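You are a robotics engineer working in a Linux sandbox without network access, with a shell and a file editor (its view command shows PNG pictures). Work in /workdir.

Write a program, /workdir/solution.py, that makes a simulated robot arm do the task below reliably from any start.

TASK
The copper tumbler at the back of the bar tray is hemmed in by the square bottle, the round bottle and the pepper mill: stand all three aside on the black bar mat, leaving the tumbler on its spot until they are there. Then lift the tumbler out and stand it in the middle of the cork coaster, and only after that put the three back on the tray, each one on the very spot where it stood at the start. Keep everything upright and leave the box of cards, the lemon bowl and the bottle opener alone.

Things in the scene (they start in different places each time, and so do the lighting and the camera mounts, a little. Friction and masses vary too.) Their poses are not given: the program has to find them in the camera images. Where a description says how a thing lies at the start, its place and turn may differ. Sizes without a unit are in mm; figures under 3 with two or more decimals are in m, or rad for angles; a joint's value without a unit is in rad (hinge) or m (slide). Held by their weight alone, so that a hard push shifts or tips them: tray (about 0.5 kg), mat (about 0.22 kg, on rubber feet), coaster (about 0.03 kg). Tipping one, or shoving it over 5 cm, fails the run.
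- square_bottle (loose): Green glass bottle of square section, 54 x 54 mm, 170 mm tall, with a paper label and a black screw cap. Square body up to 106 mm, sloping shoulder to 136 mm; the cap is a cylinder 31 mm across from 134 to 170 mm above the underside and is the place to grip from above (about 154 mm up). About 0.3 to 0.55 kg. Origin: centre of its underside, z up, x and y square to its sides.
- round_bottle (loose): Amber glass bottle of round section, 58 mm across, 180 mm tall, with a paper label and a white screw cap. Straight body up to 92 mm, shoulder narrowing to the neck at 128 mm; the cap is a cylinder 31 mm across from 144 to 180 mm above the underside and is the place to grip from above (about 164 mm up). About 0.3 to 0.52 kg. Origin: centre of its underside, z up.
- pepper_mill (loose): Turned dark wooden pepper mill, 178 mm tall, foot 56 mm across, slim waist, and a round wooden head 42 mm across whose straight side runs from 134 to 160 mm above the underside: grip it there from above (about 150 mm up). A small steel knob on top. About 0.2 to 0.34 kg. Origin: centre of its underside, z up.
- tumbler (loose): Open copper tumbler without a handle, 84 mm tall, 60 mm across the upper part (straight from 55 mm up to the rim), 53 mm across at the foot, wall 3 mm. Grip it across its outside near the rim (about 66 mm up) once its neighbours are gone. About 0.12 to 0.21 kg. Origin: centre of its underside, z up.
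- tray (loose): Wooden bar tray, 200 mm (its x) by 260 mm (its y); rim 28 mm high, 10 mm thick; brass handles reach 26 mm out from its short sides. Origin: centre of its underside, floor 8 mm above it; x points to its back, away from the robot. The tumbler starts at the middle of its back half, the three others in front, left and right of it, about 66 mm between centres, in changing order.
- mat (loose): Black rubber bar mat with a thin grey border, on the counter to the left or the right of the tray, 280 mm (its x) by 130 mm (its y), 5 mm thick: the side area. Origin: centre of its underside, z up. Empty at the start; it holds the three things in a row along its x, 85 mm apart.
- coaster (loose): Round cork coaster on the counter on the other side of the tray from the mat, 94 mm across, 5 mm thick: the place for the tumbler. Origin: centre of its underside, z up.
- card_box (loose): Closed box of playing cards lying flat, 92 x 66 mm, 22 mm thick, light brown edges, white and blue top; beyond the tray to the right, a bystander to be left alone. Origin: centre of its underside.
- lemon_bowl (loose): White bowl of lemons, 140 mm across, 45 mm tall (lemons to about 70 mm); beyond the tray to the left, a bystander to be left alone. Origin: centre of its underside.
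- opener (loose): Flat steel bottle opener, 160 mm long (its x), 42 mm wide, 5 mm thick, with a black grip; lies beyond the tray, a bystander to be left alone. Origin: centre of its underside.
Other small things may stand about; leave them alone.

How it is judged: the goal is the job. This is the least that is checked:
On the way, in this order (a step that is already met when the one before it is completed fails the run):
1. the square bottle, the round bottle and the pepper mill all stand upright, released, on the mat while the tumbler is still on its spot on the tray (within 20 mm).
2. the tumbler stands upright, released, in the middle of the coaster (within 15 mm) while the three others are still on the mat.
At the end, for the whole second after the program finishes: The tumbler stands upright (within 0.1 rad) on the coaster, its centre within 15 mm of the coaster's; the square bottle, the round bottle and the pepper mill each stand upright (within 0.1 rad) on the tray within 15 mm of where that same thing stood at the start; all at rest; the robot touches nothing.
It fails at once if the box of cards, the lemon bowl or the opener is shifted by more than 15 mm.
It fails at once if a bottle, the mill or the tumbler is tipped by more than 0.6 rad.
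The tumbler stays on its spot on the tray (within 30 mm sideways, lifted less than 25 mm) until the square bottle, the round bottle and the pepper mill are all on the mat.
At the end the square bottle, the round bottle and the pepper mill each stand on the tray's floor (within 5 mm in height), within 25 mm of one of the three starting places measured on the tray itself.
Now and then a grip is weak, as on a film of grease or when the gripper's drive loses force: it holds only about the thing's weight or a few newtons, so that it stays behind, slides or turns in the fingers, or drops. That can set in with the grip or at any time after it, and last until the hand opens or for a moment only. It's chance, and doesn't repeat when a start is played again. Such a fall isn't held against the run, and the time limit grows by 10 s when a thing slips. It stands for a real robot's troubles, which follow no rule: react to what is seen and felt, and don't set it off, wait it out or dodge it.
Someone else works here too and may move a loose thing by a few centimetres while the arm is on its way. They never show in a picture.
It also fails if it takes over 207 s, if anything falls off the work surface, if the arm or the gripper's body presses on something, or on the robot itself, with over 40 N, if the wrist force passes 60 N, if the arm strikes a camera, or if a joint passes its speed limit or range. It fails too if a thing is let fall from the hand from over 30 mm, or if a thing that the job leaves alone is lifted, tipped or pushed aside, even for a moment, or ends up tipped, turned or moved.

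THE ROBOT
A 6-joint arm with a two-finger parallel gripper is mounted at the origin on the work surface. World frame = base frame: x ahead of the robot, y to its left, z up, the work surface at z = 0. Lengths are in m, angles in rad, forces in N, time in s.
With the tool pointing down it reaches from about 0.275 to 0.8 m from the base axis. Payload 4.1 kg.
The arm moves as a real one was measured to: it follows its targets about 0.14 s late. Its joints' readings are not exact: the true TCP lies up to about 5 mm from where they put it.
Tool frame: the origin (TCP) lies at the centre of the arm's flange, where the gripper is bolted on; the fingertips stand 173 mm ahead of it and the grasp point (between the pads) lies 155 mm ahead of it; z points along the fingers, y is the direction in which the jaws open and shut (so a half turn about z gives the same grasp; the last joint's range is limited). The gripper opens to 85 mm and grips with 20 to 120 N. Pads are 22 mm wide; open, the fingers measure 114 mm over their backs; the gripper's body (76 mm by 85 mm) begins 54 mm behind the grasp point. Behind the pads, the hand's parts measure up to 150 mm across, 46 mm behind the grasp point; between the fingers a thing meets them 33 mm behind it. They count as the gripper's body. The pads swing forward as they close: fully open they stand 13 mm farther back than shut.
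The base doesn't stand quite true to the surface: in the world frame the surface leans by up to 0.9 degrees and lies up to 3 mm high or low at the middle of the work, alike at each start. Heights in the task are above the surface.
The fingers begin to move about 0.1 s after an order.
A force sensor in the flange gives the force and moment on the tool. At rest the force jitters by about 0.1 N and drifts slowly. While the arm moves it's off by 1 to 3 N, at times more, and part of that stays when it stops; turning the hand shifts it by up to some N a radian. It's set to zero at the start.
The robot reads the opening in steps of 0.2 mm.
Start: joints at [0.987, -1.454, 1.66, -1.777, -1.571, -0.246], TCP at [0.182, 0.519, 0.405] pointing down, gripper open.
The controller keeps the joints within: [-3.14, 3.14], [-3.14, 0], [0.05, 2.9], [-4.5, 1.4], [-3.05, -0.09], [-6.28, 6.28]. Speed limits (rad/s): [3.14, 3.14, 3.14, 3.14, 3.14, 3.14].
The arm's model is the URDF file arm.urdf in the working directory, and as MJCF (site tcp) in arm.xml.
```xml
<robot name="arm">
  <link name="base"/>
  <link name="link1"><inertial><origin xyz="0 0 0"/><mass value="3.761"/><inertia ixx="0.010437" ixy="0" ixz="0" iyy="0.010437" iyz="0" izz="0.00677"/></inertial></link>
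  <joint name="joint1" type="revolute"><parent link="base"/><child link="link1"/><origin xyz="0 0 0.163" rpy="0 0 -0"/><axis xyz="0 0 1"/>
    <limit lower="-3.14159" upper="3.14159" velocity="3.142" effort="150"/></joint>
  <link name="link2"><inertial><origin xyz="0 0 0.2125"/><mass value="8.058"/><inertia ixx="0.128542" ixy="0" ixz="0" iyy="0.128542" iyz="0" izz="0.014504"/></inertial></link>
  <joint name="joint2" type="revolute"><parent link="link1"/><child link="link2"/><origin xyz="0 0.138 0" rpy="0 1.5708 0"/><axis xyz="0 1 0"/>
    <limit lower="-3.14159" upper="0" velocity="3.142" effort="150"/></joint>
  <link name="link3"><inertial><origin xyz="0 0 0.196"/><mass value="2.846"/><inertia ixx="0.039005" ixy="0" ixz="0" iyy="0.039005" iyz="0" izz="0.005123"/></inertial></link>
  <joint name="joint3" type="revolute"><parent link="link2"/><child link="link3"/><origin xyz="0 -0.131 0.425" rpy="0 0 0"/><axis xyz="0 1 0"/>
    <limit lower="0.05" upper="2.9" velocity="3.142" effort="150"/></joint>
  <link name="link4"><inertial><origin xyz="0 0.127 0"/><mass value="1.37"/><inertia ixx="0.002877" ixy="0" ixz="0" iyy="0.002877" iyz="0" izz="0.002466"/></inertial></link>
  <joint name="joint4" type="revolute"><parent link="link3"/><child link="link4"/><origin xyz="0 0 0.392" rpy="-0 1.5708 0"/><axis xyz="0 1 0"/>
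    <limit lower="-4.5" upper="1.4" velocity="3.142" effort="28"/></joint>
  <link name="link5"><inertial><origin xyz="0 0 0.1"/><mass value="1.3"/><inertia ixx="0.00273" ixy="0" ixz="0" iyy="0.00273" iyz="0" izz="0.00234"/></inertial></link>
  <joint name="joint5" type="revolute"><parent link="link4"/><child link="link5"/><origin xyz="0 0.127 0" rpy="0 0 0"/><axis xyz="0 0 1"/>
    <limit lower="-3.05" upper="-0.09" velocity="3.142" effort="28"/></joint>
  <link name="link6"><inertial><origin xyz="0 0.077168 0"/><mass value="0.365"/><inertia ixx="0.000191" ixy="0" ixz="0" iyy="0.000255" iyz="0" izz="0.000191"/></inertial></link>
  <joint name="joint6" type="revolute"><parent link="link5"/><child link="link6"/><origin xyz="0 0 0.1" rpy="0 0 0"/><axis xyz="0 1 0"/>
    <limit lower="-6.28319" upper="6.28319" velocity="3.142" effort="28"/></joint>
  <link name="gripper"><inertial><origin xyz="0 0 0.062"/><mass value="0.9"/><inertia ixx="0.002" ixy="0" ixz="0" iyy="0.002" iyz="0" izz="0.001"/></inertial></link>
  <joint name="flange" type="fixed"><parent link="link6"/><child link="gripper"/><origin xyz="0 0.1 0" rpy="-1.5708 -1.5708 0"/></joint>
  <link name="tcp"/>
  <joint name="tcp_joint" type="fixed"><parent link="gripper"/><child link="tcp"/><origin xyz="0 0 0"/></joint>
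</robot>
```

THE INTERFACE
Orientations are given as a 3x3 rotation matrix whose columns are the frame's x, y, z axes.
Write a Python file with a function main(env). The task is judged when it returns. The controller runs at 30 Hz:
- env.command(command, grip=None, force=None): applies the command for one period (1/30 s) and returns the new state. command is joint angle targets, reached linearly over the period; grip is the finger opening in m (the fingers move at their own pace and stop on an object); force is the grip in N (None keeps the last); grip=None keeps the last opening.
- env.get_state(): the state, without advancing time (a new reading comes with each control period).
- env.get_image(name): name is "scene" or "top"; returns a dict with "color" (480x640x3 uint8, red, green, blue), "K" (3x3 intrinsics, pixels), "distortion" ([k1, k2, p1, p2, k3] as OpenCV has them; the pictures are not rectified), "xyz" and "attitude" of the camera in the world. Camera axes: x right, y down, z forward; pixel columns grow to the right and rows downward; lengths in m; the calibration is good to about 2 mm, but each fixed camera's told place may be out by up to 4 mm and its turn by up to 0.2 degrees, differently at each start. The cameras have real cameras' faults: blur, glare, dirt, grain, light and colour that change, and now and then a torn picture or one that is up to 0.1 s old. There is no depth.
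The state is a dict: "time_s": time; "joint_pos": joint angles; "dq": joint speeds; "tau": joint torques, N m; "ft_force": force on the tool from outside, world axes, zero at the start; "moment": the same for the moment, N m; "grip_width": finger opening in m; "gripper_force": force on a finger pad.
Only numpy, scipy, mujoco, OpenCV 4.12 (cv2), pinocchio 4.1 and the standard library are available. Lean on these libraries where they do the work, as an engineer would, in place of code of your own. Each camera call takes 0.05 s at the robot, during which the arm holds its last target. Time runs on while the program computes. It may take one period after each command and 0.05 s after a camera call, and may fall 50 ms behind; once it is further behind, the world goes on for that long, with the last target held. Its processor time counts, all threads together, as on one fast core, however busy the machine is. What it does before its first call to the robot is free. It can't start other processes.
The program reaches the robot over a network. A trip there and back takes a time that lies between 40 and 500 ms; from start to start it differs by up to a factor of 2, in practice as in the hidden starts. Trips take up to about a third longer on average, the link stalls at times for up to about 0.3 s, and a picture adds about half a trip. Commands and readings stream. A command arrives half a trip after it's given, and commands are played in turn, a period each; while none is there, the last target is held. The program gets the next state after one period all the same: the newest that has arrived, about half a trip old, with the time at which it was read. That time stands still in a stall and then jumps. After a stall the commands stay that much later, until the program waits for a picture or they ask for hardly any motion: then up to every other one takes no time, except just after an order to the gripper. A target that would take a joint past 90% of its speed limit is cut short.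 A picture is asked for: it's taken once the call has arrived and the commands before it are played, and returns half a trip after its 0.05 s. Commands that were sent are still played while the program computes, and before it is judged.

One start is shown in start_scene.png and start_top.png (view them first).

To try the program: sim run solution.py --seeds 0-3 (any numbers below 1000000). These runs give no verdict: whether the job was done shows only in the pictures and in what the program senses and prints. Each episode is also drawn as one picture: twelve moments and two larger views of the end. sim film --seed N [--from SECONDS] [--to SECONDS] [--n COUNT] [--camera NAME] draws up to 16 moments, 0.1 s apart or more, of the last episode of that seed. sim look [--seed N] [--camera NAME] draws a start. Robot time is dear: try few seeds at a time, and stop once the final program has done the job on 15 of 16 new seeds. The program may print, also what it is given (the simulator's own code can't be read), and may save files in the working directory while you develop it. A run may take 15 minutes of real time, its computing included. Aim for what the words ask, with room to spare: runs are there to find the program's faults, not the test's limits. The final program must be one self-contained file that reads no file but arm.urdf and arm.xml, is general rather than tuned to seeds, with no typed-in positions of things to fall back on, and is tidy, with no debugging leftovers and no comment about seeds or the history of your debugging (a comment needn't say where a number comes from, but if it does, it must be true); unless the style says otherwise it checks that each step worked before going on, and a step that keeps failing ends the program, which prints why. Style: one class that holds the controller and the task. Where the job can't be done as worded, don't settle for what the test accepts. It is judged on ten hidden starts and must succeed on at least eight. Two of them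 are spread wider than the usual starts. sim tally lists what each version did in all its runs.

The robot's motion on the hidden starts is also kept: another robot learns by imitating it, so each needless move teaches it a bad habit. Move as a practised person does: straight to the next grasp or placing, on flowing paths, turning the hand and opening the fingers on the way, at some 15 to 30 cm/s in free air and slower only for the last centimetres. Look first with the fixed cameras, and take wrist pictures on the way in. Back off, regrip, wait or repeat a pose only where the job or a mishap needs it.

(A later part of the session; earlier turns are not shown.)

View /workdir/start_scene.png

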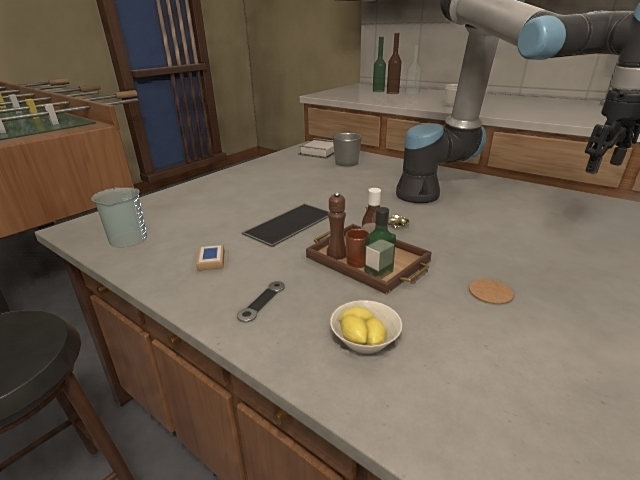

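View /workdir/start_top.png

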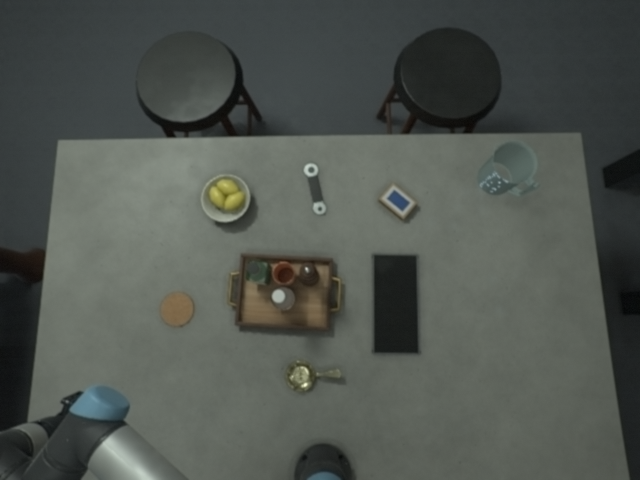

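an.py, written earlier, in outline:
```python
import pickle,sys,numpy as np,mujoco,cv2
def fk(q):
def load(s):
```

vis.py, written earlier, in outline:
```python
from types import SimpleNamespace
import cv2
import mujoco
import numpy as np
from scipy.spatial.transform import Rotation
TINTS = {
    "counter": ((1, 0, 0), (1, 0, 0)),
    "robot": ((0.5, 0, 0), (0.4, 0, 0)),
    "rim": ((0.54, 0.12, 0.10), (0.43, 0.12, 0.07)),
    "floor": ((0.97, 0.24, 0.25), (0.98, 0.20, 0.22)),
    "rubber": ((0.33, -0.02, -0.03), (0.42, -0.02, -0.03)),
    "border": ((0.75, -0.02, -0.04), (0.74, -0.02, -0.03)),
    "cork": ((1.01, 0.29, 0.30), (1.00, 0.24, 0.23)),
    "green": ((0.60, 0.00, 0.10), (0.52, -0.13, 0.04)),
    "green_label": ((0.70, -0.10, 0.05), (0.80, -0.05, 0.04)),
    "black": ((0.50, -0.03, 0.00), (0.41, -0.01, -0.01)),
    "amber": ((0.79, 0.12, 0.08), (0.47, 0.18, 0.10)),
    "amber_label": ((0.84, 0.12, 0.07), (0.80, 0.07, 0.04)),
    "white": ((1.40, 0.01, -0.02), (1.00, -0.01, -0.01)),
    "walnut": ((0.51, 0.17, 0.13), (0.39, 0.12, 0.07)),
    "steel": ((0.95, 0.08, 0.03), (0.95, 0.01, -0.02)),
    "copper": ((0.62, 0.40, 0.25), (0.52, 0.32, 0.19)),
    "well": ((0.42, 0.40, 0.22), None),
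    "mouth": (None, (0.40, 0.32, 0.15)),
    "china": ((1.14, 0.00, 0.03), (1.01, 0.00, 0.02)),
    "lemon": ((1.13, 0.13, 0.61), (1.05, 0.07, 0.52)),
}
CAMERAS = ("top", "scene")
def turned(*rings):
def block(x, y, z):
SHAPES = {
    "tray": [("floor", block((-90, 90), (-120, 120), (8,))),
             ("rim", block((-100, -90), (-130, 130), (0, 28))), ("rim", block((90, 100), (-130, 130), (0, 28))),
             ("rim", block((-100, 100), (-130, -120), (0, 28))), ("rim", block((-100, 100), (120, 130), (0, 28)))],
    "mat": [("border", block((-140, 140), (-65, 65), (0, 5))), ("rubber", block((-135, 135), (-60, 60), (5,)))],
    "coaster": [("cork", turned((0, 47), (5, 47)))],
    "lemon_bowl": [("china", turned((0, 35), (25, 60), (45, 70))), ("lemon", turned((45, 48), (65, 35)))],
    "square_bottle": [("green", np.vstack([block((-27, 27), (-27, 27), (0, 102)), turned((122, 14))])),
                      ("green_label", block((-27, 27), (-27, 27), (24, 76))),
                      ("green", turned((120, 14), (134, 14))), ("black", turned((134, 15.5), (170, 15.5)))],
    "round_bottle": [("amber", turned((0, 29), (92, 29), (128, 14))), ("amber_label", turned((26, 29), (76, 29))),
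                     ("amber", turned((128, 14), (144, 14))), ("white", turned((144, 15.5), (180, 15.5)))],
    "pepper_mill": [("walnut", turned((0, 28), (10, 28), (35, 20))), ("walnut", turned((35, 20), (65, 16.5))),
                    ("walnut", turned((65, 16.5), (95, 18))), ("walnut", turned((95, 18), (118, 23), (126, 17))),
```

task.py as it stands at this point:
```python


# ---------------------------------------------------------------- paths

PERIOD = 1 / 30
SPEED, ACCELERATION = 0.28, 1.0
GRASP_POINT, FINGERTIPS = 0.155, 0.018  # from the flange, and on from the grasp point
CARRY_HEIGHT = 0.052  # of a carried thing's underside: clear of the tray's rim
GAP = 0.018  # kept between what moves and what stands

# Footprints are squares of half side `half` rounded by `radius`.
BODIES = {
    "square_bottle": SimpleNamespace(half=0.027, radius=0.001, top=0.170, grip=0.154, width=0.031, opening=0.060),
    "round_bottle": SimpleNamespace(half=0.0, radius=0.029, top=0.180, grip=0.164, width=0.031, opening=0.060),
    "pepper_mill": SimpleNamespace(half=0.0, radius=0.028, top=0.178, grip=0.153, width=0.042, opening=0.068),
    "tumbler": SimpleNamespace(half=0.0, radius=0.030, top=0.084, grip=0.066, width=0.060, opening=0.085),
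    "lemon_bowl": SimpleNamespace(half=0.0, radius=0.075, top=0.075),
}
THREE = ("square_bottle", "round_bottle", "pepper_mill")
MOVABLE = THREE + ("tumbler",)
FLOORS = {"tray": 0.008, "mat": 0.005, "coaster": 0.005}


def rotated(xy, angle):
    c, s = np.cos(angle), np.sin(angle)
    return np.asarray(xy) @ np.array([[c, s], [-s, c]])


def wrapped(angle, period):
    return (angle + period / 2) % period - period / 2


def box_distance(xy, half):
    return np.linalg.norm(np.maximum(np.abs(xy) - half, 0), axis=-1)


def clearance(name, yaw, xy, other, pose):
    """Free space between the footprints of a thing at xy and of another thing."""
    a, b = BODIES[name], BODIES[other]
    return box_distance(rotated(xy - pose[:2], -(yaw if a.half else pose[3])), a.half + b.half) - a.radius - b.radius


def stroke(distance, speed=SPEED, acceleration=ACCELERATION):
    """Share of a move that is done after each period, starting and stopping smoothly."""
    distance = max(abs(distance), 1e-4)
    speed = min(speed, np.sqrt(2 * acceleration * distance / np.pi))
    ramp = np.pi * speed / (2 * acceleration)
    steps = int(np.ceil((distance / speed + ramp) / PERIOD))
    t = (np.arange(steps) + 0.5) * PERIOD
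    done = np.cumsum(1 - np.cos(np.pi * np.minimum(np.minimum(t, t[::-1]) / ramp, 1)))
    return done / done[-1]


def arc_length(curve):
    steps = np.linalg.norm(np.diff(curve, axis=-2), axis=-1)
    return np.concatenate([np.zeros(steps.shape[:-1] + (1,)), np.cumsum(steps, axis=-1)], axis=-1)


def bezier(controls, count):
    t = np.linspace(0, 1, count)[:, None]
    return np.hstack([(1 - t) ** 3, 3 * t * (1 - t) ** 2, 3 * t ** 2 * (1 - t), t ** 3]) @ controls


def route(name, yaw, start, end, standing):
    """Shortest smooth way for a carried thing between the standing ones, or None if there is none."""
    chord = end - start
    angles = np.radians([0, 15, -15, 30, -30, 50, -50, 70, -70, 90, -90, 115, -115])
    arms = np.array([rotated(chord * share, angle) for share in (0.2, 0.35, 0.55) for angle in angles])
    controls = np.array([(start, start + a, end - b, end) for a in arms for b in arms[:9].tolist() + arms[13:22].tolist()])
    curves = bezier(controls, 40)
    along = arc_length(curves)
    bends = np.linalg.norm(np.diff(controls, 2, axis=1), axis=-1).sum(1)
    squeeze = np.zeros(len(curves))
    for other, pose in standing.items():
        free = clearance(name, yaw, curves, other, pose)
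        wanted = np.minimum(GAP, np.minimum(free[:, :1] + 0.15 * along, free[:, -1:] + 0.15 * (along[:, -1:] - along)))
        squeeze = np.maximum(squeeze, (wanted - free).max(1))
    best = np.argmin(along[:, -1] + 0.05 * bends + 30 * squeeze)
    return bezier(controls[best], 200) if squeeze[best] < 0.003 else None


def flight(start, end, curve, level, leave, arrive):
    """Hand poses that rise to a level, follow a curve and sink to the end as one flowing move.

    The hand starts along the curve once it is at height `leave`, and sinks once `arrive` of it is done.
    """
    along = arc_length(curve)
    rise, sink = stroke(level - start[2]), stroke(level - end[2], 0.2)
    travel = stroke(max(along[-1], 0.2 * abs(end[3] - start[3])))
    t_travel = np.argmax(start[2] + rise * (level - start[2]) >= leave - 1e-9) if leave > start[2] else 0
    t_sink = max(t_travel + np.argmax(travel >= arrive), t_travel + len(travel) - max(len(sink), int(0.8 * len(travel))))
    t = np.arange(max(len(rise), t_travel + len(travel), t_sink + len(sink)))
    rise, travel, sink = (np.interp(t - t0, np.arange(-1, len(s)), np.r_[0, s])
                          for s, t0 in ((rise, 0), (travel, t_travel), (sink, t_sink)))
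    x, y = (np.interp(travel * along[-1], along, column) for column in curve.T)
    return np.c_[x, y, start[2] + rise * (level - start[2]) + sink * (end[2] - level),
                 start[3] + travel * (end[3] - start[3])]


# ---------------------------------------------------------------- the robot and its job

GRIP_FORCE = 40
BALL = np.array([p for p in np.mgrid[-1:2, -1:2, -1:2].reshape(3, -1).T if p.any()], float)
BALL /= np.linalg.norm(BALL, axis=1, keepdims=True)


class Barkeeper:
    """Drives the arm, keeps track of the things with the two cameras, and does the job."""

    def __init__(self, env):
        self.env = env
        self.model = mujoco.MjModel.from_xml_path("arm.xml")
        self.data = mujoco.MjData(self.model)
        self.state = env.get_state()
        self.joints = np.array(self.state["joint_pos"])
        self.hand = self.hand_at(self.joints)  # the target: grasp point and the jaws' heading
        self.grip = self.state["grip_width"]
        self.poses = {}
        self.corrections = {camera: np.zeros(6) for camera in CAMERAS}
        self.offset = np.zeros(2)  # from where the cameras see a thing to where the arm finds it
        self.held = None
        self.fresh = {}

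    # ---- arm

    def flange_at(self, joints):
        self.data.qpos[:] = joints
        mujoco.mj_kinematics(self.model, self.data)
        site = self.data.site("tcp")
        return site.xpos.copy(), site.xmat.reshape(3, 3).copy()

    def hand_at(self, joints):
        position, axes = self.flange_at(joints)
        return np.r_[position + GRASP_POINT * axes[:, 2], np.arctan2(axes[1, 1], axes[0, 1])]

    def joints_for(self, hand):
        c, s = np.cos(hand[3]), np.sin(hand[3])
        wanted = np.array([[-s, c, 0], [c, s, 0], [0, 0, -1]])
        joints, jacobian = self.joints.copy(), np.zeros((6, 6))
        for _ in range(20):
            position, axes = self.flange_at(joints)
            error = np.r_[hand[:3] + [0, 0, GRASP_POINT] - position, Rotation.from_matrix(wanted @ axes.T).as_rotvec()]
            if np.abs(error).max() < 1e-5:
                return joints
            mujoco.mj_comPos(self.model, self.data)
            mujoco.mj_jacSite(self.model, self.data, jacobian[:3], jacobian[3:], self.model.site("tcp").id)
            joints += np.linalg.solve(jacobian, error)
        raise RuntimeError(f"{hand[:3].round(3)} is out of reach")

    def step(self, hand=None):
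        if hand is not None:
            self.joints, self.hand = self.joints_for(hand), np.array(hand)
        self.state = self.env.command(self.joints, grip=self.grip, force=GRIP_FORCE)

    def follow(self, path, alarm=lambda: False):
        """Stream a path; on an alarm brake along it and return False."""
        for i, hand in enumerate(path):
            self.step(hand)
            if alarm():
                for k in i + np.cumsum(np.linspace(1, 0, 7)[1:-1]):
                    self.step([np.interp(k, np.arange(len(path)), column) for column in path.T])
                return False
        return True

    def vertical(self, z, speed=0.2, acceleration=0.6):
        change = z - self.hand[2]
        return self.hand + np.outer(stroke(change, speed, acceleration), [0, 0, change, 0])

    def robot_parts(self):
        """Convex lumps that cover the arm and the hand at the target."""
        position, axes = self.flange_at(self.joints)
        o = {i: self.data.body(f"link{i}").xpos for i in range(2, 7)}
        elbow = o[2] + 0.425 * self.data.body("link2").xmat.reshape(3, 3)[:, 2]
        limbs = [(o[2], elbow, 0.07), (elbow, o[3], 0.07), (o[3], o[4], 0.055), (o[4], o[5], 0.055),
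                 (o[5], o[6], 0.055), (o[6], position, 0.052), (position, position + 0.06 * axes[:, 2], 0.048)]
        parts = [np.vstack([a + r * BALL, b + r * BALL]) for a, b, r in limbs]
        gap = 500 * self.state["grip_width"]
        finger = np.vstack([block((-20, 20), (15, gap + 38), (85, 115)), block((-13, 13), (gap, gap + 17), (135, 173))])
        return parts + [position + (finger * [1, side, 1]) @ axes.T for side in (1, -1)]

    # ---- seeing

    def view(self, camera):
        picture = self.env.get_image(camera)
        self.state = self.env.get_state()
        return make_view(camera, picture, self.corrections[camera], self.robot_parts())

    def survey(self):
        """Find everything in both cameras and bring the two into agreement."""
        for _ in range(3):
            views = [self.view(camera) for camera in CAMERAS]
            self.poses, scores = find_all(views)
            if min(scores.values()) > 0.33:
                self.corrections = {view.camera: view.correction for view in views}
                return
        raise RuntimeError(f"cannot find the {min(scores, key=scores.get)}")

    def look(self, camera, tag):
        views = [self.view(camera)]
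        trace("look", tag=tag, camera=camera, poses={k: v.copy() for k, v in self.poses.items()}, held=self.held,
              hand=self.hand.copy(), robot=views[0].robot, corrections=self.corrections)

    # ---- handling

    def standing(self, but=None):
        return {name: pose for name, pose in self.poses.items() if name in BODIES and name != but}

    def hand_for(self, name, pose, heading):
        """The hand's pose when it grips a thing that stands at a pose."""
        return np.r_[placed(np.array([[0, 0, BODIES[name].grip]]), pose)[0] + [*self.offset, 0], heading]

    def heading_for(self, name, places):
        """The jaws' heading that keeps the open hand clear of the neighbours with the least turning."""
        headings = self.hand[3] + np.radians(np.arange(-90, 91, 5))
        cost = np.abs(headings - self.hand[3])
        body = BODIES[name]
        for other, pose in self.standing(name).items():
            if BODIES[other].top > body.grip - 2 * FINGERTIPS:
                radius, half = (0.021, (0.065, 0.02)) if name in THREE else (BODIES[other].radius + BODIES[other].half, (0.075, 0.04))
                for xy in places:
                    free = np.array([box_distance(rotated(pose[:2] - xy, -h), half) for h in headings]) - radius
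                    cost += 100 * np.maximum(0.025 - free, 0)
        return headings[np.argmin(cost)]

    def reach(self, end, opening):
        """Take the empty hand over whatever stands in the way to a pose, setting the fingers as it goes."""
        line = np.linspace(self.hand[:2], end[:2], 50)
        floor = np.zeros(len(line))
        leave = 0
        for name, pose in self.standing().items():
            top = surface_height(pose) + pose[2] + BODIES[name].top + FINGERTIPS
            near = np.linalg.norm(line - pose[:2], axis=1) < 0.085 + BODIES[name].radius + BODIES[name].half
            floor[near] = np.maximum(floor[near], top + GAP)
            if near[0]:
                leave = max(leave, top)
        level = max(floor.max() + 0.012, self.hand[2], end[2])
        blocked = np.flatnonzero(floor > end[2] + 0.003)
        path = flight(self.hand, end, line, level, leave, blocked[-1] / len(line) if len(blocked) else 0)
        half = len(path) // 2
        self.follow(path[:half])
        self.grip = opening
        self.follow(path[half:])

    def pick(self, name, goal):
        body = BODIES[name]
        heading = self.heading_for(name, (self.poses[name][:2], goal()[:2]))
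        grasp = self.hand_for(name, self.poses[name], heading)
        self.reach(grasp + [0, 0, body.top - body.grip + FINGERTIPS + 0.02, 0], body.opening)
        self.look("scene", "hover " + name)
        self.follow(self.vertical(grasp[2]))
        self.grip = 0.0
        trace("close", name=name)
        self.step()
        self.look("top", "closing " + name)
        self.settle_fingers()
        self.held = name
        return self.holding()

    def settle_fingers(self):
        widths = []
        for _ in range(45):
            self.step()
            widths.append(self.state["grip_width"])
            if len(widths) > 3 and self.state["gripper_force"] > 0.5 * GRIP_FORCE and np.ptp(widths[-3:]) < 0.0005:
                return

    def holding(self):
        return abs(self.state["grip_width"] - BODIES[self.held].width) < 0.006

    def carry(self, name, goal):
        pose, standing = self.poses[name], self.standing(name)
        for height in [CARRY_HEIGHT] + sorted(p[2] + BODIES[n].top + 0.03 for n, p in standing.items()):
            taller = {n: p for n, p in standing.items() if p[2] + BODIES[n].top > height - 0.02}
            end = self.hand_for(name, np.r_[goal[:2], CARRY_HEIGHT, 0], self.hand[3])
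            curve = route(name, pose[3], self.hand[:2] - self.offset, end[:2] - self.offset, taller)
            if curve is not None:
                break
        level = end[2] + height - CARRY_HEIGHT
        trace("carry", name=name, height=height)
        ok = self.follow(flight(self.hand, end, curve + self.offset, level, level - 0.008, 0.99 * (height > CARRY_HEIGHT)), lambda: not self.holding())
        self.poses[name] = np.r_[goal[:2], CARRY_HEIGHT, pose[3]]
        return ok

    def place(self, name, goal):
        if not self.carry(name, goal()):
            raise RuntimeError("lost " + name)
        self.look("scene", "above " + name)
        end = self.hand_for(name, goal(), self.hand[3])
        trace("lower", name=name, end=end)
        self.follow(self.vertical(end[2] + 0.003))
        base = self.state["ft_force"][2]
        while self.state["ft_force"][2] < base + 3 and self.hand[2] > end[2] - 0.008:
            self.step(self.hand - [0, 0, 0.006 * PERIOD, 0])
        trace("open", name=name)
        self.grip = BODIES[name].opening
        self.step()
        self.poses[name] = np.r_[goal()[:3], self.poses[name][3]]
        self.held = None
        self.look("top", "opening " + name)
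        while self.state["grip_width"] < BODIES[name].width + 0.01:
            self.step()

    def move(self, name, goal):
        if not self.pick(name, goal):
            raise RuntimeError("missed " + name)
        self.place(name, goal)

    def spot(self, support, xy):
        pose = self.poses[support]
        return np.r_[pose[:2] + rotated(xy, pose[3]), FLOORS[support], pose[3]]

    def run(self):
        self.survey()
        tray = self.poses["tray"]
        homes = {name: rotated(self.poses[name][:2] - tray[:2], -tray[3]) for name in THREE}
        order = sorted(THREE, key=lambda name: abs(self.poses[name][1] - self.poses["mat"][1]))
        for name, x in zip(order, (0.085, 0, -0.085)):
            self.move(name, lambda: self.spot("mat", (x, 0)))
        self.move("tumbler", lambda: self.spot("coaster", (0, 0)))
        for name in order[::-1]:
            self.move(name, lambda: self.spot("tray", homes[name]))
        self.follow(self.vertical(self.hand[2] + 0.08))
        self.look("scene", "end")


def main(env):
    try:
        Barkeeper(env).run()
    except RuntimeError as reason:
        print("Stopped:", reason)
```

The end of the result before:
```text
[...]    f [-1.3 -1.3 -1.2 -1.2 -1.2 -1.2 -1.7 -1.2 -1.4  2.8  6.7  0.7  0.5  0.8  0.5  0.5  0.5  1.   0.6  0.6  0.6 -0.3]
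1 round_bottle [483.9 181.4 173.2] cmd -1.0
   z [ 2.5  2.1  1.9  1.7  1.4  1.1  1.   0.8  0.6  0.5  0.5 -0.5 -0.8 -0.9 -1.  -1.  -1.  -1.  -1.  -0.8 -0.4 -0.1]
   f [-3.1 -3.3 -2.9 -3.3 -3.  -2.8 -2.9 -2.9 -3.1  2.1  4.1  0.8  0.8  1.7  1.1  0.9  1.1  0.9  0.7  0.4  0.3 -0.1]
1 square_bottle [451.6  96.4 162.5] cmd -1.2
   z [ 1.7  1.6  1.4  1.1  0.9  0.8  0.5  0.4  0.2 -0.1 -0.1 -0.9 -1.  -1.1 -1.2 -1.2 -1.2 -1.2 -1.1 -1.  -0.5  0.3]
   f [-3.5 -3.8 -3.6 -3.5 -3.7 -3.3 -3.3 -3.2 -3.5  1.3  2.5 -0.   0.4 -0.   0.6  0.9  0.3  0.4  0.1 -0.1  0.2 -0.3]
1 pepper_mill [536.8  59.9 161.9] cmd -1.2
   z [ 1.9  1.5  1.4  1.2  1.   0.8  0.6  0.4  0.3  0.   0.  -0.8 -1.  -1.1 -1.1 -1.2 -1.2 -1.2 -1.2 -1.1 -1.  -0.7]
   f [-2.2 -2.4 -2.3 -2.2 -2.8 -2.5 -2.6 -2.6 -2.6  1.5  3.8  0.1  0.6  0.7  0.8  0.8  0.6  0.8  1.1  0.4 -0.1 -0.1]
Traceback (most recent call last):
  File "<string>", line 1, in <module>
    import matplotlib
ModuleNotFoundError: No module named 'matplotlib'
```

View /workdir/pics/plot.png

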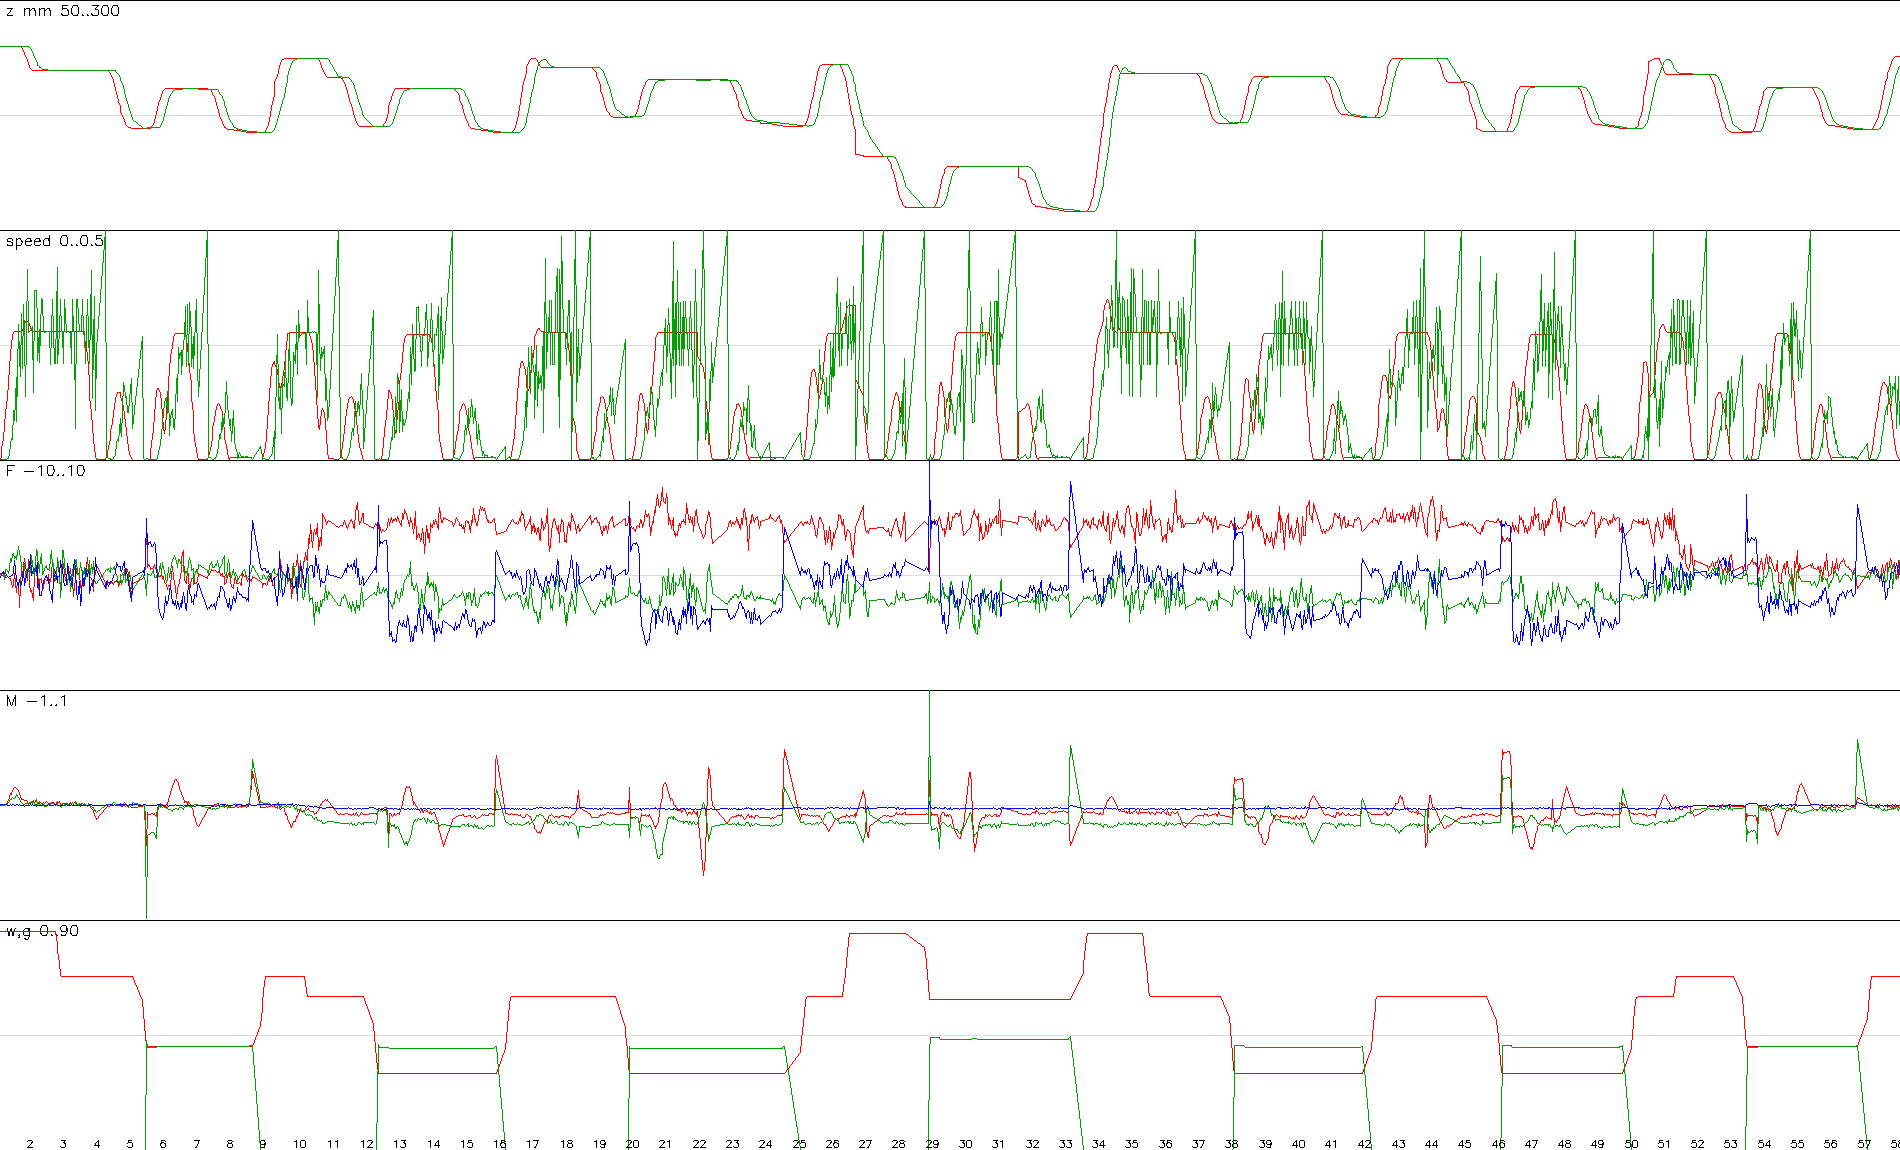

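```bash
cd /workdir; cat > lk.py <<'E'
import sys
from an import *
from vis import *
def views_of(L):
    for e in L['ev']:
        if e['kind']=='look':
            n,p,_,t=L['pics'][e['pic']]
            yield e,p,t,make_view(n,p,e['corrections'][n],e['robot'])
def draw(v,p,poses,txt,f=1.5):
    c=project(v,np.array([[.52,0,.08]]))[0]
    M=np.array([[f,0,-f*c[0]+240],[0,f,-f*c[1]+130]])
    o=cv2.warpAffine(cv2.undistort(p['color'],p['K'],p['distortion'])[...,::-1].copy(),M,(480,260),flags=cv2.INTER_CUBIC)
    for n,e in outlines(v,poses,list(poses)).items():
        for q in project(v,placed(e.points,poses[n])): 
            x,y=np.int32(np.round(M@[*q,1]))
            if 0<=x<480 and 0<=y<260:o[y,x]=(255,255,0)
    for r in v.robot: cv2.polylines(o,[cv2.convexHull(np.int32(project(v,r)@M[:,:2].T+M[:,2]))],True,(0,0,255))
    cv2.putText(o,txt,(3,255),0,.45,(0,255,255));return o
if __name__=='__main__':
    L=load(sys.argv[1]);a=int(sys.argv[2]) if len(sys.argv)>2 else 0
    out=[draw(v,p,e['poses'],'%.1f %s'%(t,e['tag'])) for e,p,t,v in views_of(L)][a:a+20]
    out+=[out[0]*0]*(-len(out)%4)
    cv2.imwrite('pics/lk.png',np.vstack([np.hstack(out[i:i+4]) for i in range(0,len(out),4)]))
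E
python lk.py 0; python - <<'E'
from an import *
for s in (0,1):
  L=load(s)
  print([round(e['hand'][3]*57.3) for e in L['ev'] if e['kind']=='look'])
  for e in L['ev']:
    if e['kind']=='close':
        i=e['step'];print(s,e['name'],'t',(L['t'][i:i+12]-L['t'][i])*1e3);print('   w',L['w'][i:i+12]*1e3);print('   f',L['f'][i:i+12,2],L['f'][i+9]-L['f'][i])
E
```

View /workdir/pics/lk.png

```text
[-19, -19, -19, -19, -49, -49, -49, -49, -49, -49, -49, -49, -49, -49, -49, -49, -49, -49, -49, -49, -49, -49, -49, -49, -24, -24, -24, -24, -24]
0 pepper_mill t [  0.  283.3 316.6 350.  375.  408.3 450.  483.3 516.6 533.3 575.  616.6]
   w [68.  58.5 53.8 48.8 44.8 40.6 40.6 40.6 40.6 40.6 40.6 40.6]
   f [-0.2  0.3  0.4 -0.   1.4  4.9  2.4  2.8  2.8  2.9  2.5  2.6] [1.3 1.3 3.1]
0 square_bottle t [  0.  300.  333.4 358.4 391.7 433.4 466.7 491.7 533.4 558.4 591.7 616.7]
   w [60.  49.3 44.3 40.6 35.6 30.1 30.1 30.1 30.1 30.1 30.1 30.1]
   f [-0.9  0.4  0.5  0.7  0.2  6.   2.5  2.9  2.8  2.8  2.9  3. ] [-0.6  0.8  3.7]
0 round_bottle t [  0.  283.4 300.  341.7 383.4 408.4 450.  475.  508.4 533.4 575.  608.4]
   w [60.  48.1 45.6 39.3 33.1 30.1 30.1 30.1 30.1 30.1 30.1 30.1]
   f [-0.1  0.4  0.1  0.1  0.4  6.4  2.1  2.3  2.6  2.8  2.6  2.8] [-0.2  0.9  2.9]
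0 tumbler t [  0.  566.6 608.3 650.  675.  716.6 750.  775.  791.6 850.  875.  916.6]
   w [84.9 79.4 74.  68.2 64.7 59.  58.8 58.8 58.8 58.8 58.8 58.8]
   f [ 1.2  0.4  0.6  0.6  0.3 31.   3.1  4.7  4.5  4.7  4.4  4.7] [1.7 0.2 3.5]
0 round_bottle t [  0.  258.3 283.3 325.  350.  391.7 416.7 458.3 483.3 508.3 541.7 583.3]
   w [60.  51.8 48.1 41.8 38.1 31.9 30.1 30.1 30.1 30.1 30.1 30.1]
   f [ 0.5  0.  -0.   0.6  0.4  1.1  5.   3.2  3.6  3.5  3.7  3.7] [-0.1  0.3  3.1]
0 square_bottle t [  0.  308.3 350.  383.3 408.3 441.6 483.3 516.6 550.  583.3 616.6 641.6]
   w [60.  50.5 44.3 39.3 35.6 30.6 30.1 30.1 30.1 30.1 30.1 30.1]
   f [-0.   0.5  0.6  0.3  0.6  4.7  4.2  4.4  4.2  4.7  4.3  4.3] [-1.7  1.9  4.7]
0 pepper_mill t [  0.  250.  283.3 316.7 350.  375.  416.7 450.  466.7 516.7 550.  575. ]
   w [68.  59.8 55.  50.  44.8 41.3 40.6 40.6 40.6 40.6 40.6 40.6]
   f [-0.2  0.2  0.2  0.4  0.5  7.   2.8  3.2  2.8  3.2  3.2  3.1] [ 0.9 -0.6  3.5]
[26, 26, 26, 26, -54, -54, -54, -54, -54, -54, -54, -54, -54, -54, -54, -54, -54, -54, -54, -54, -54, -54, -54, -54, -69, -69, -69, -69, -69]
1 pepper_mill t [  0.  233.3 266.7 300.  316.7 358.3 400.  433.3 466.7 491.7 533.3 558.3]
   w [68.  61.  56.3 51.3 48.8 42.3 40.8 40.8 40.8 40.8 40.8 40.8]
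   f [-0.9  0.6  0.3  1.   1.5  3.9  3.3  3.9  3.6  4.1  4.1  4.2] [0.6 0.9 5. ]
1 square_bottle t [  0.  250.  275.  316.7 350.  383.3 408.3 433.3 483.3 516.7 550.  583.3]
   w [60.  50.5 46.8 40.6 35.6 30.6 30.1 30.1 30.1 30.1 30.1 30.1]
   f [-0.8  0.4  0.8  1.   1.   7.6  3.7  3.3  3.7  3.6  3.8  4. ] [-1.7 -0.3  4.4]
1 round_bottle t [  0.  250.  275.  316.6 350.  383.3 416.6 450.  475.  516.6 550.  583.3]
   w [60.  51.8 48.1 41.8 36.9 31.9 30.1 30.1 30.1 30.1 30.1 30.1]
   f [-0.1  0.4 -0.2  0.3 -0.1  0.6  1.9  2.2  2.   2.1  2.2  2.2] [-1.5  0.5  2.1]
1 tumbler t [  0.  191.7 250.  283.4 308.4 341.7 383.4 416.7 441.7 483.4 500.  550. ]
   w [84.9 81.7 74.  69.2 65.7 61.  59.8 59.8 59.8 59.8 59.8 59.8]
   f [-0.3  0.3  0.3  0.5  0.6  1.9  4.3  5.2  5.5  5.1  4.9  5. ] [ 0.2 -1.   5.4]
1 round_bottle t [  0.  233.4 266.7 291.7 316.7 366.7 400.  433.4 458.4 500.  533.4 566.7]
   w [60.  51.8 46.8 43.1 39.3 31.9 30.1 30.1 30.1 30.1 30.1 30.1]
   f [-0.7 -0.   0.2  0.5  0.8  1.4  5.4  4.4  4.5  4.8  4.8  4.6] [-1.3  0.5  5.5]
1 square_bottle t [  0.  241.7 275.  308.3 341.7 358.3 400.  441.7 475.  508.3 541.7 566.7]
   w [60.  50.5 45.6 40.6 35.6 33.1 30.1 30.1 30.1 30.1 30.1 30.1]
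   f [-1.   0.6  0.9  0.6  0.9  1.5  4.7  4.5  4.6  4.1  4.4  4.3] [-1.3  1.6  5.1]
1 pepper_mill t [  0.  241.6 283.3 316.6 350.  383.3 416.6 450.  483.3 516.6 533.3 583.3]
   w [68.  61.  55.  50.  44.8 40.6 40.6 40.6 40.6 40.6 40.6 40.6]
   f [0.9 0.4 0.7 0.6 1.7 9.8 5.7 5.8 5.8 5.8 5.5 5.6] [-1.5  3.   4.9]
```

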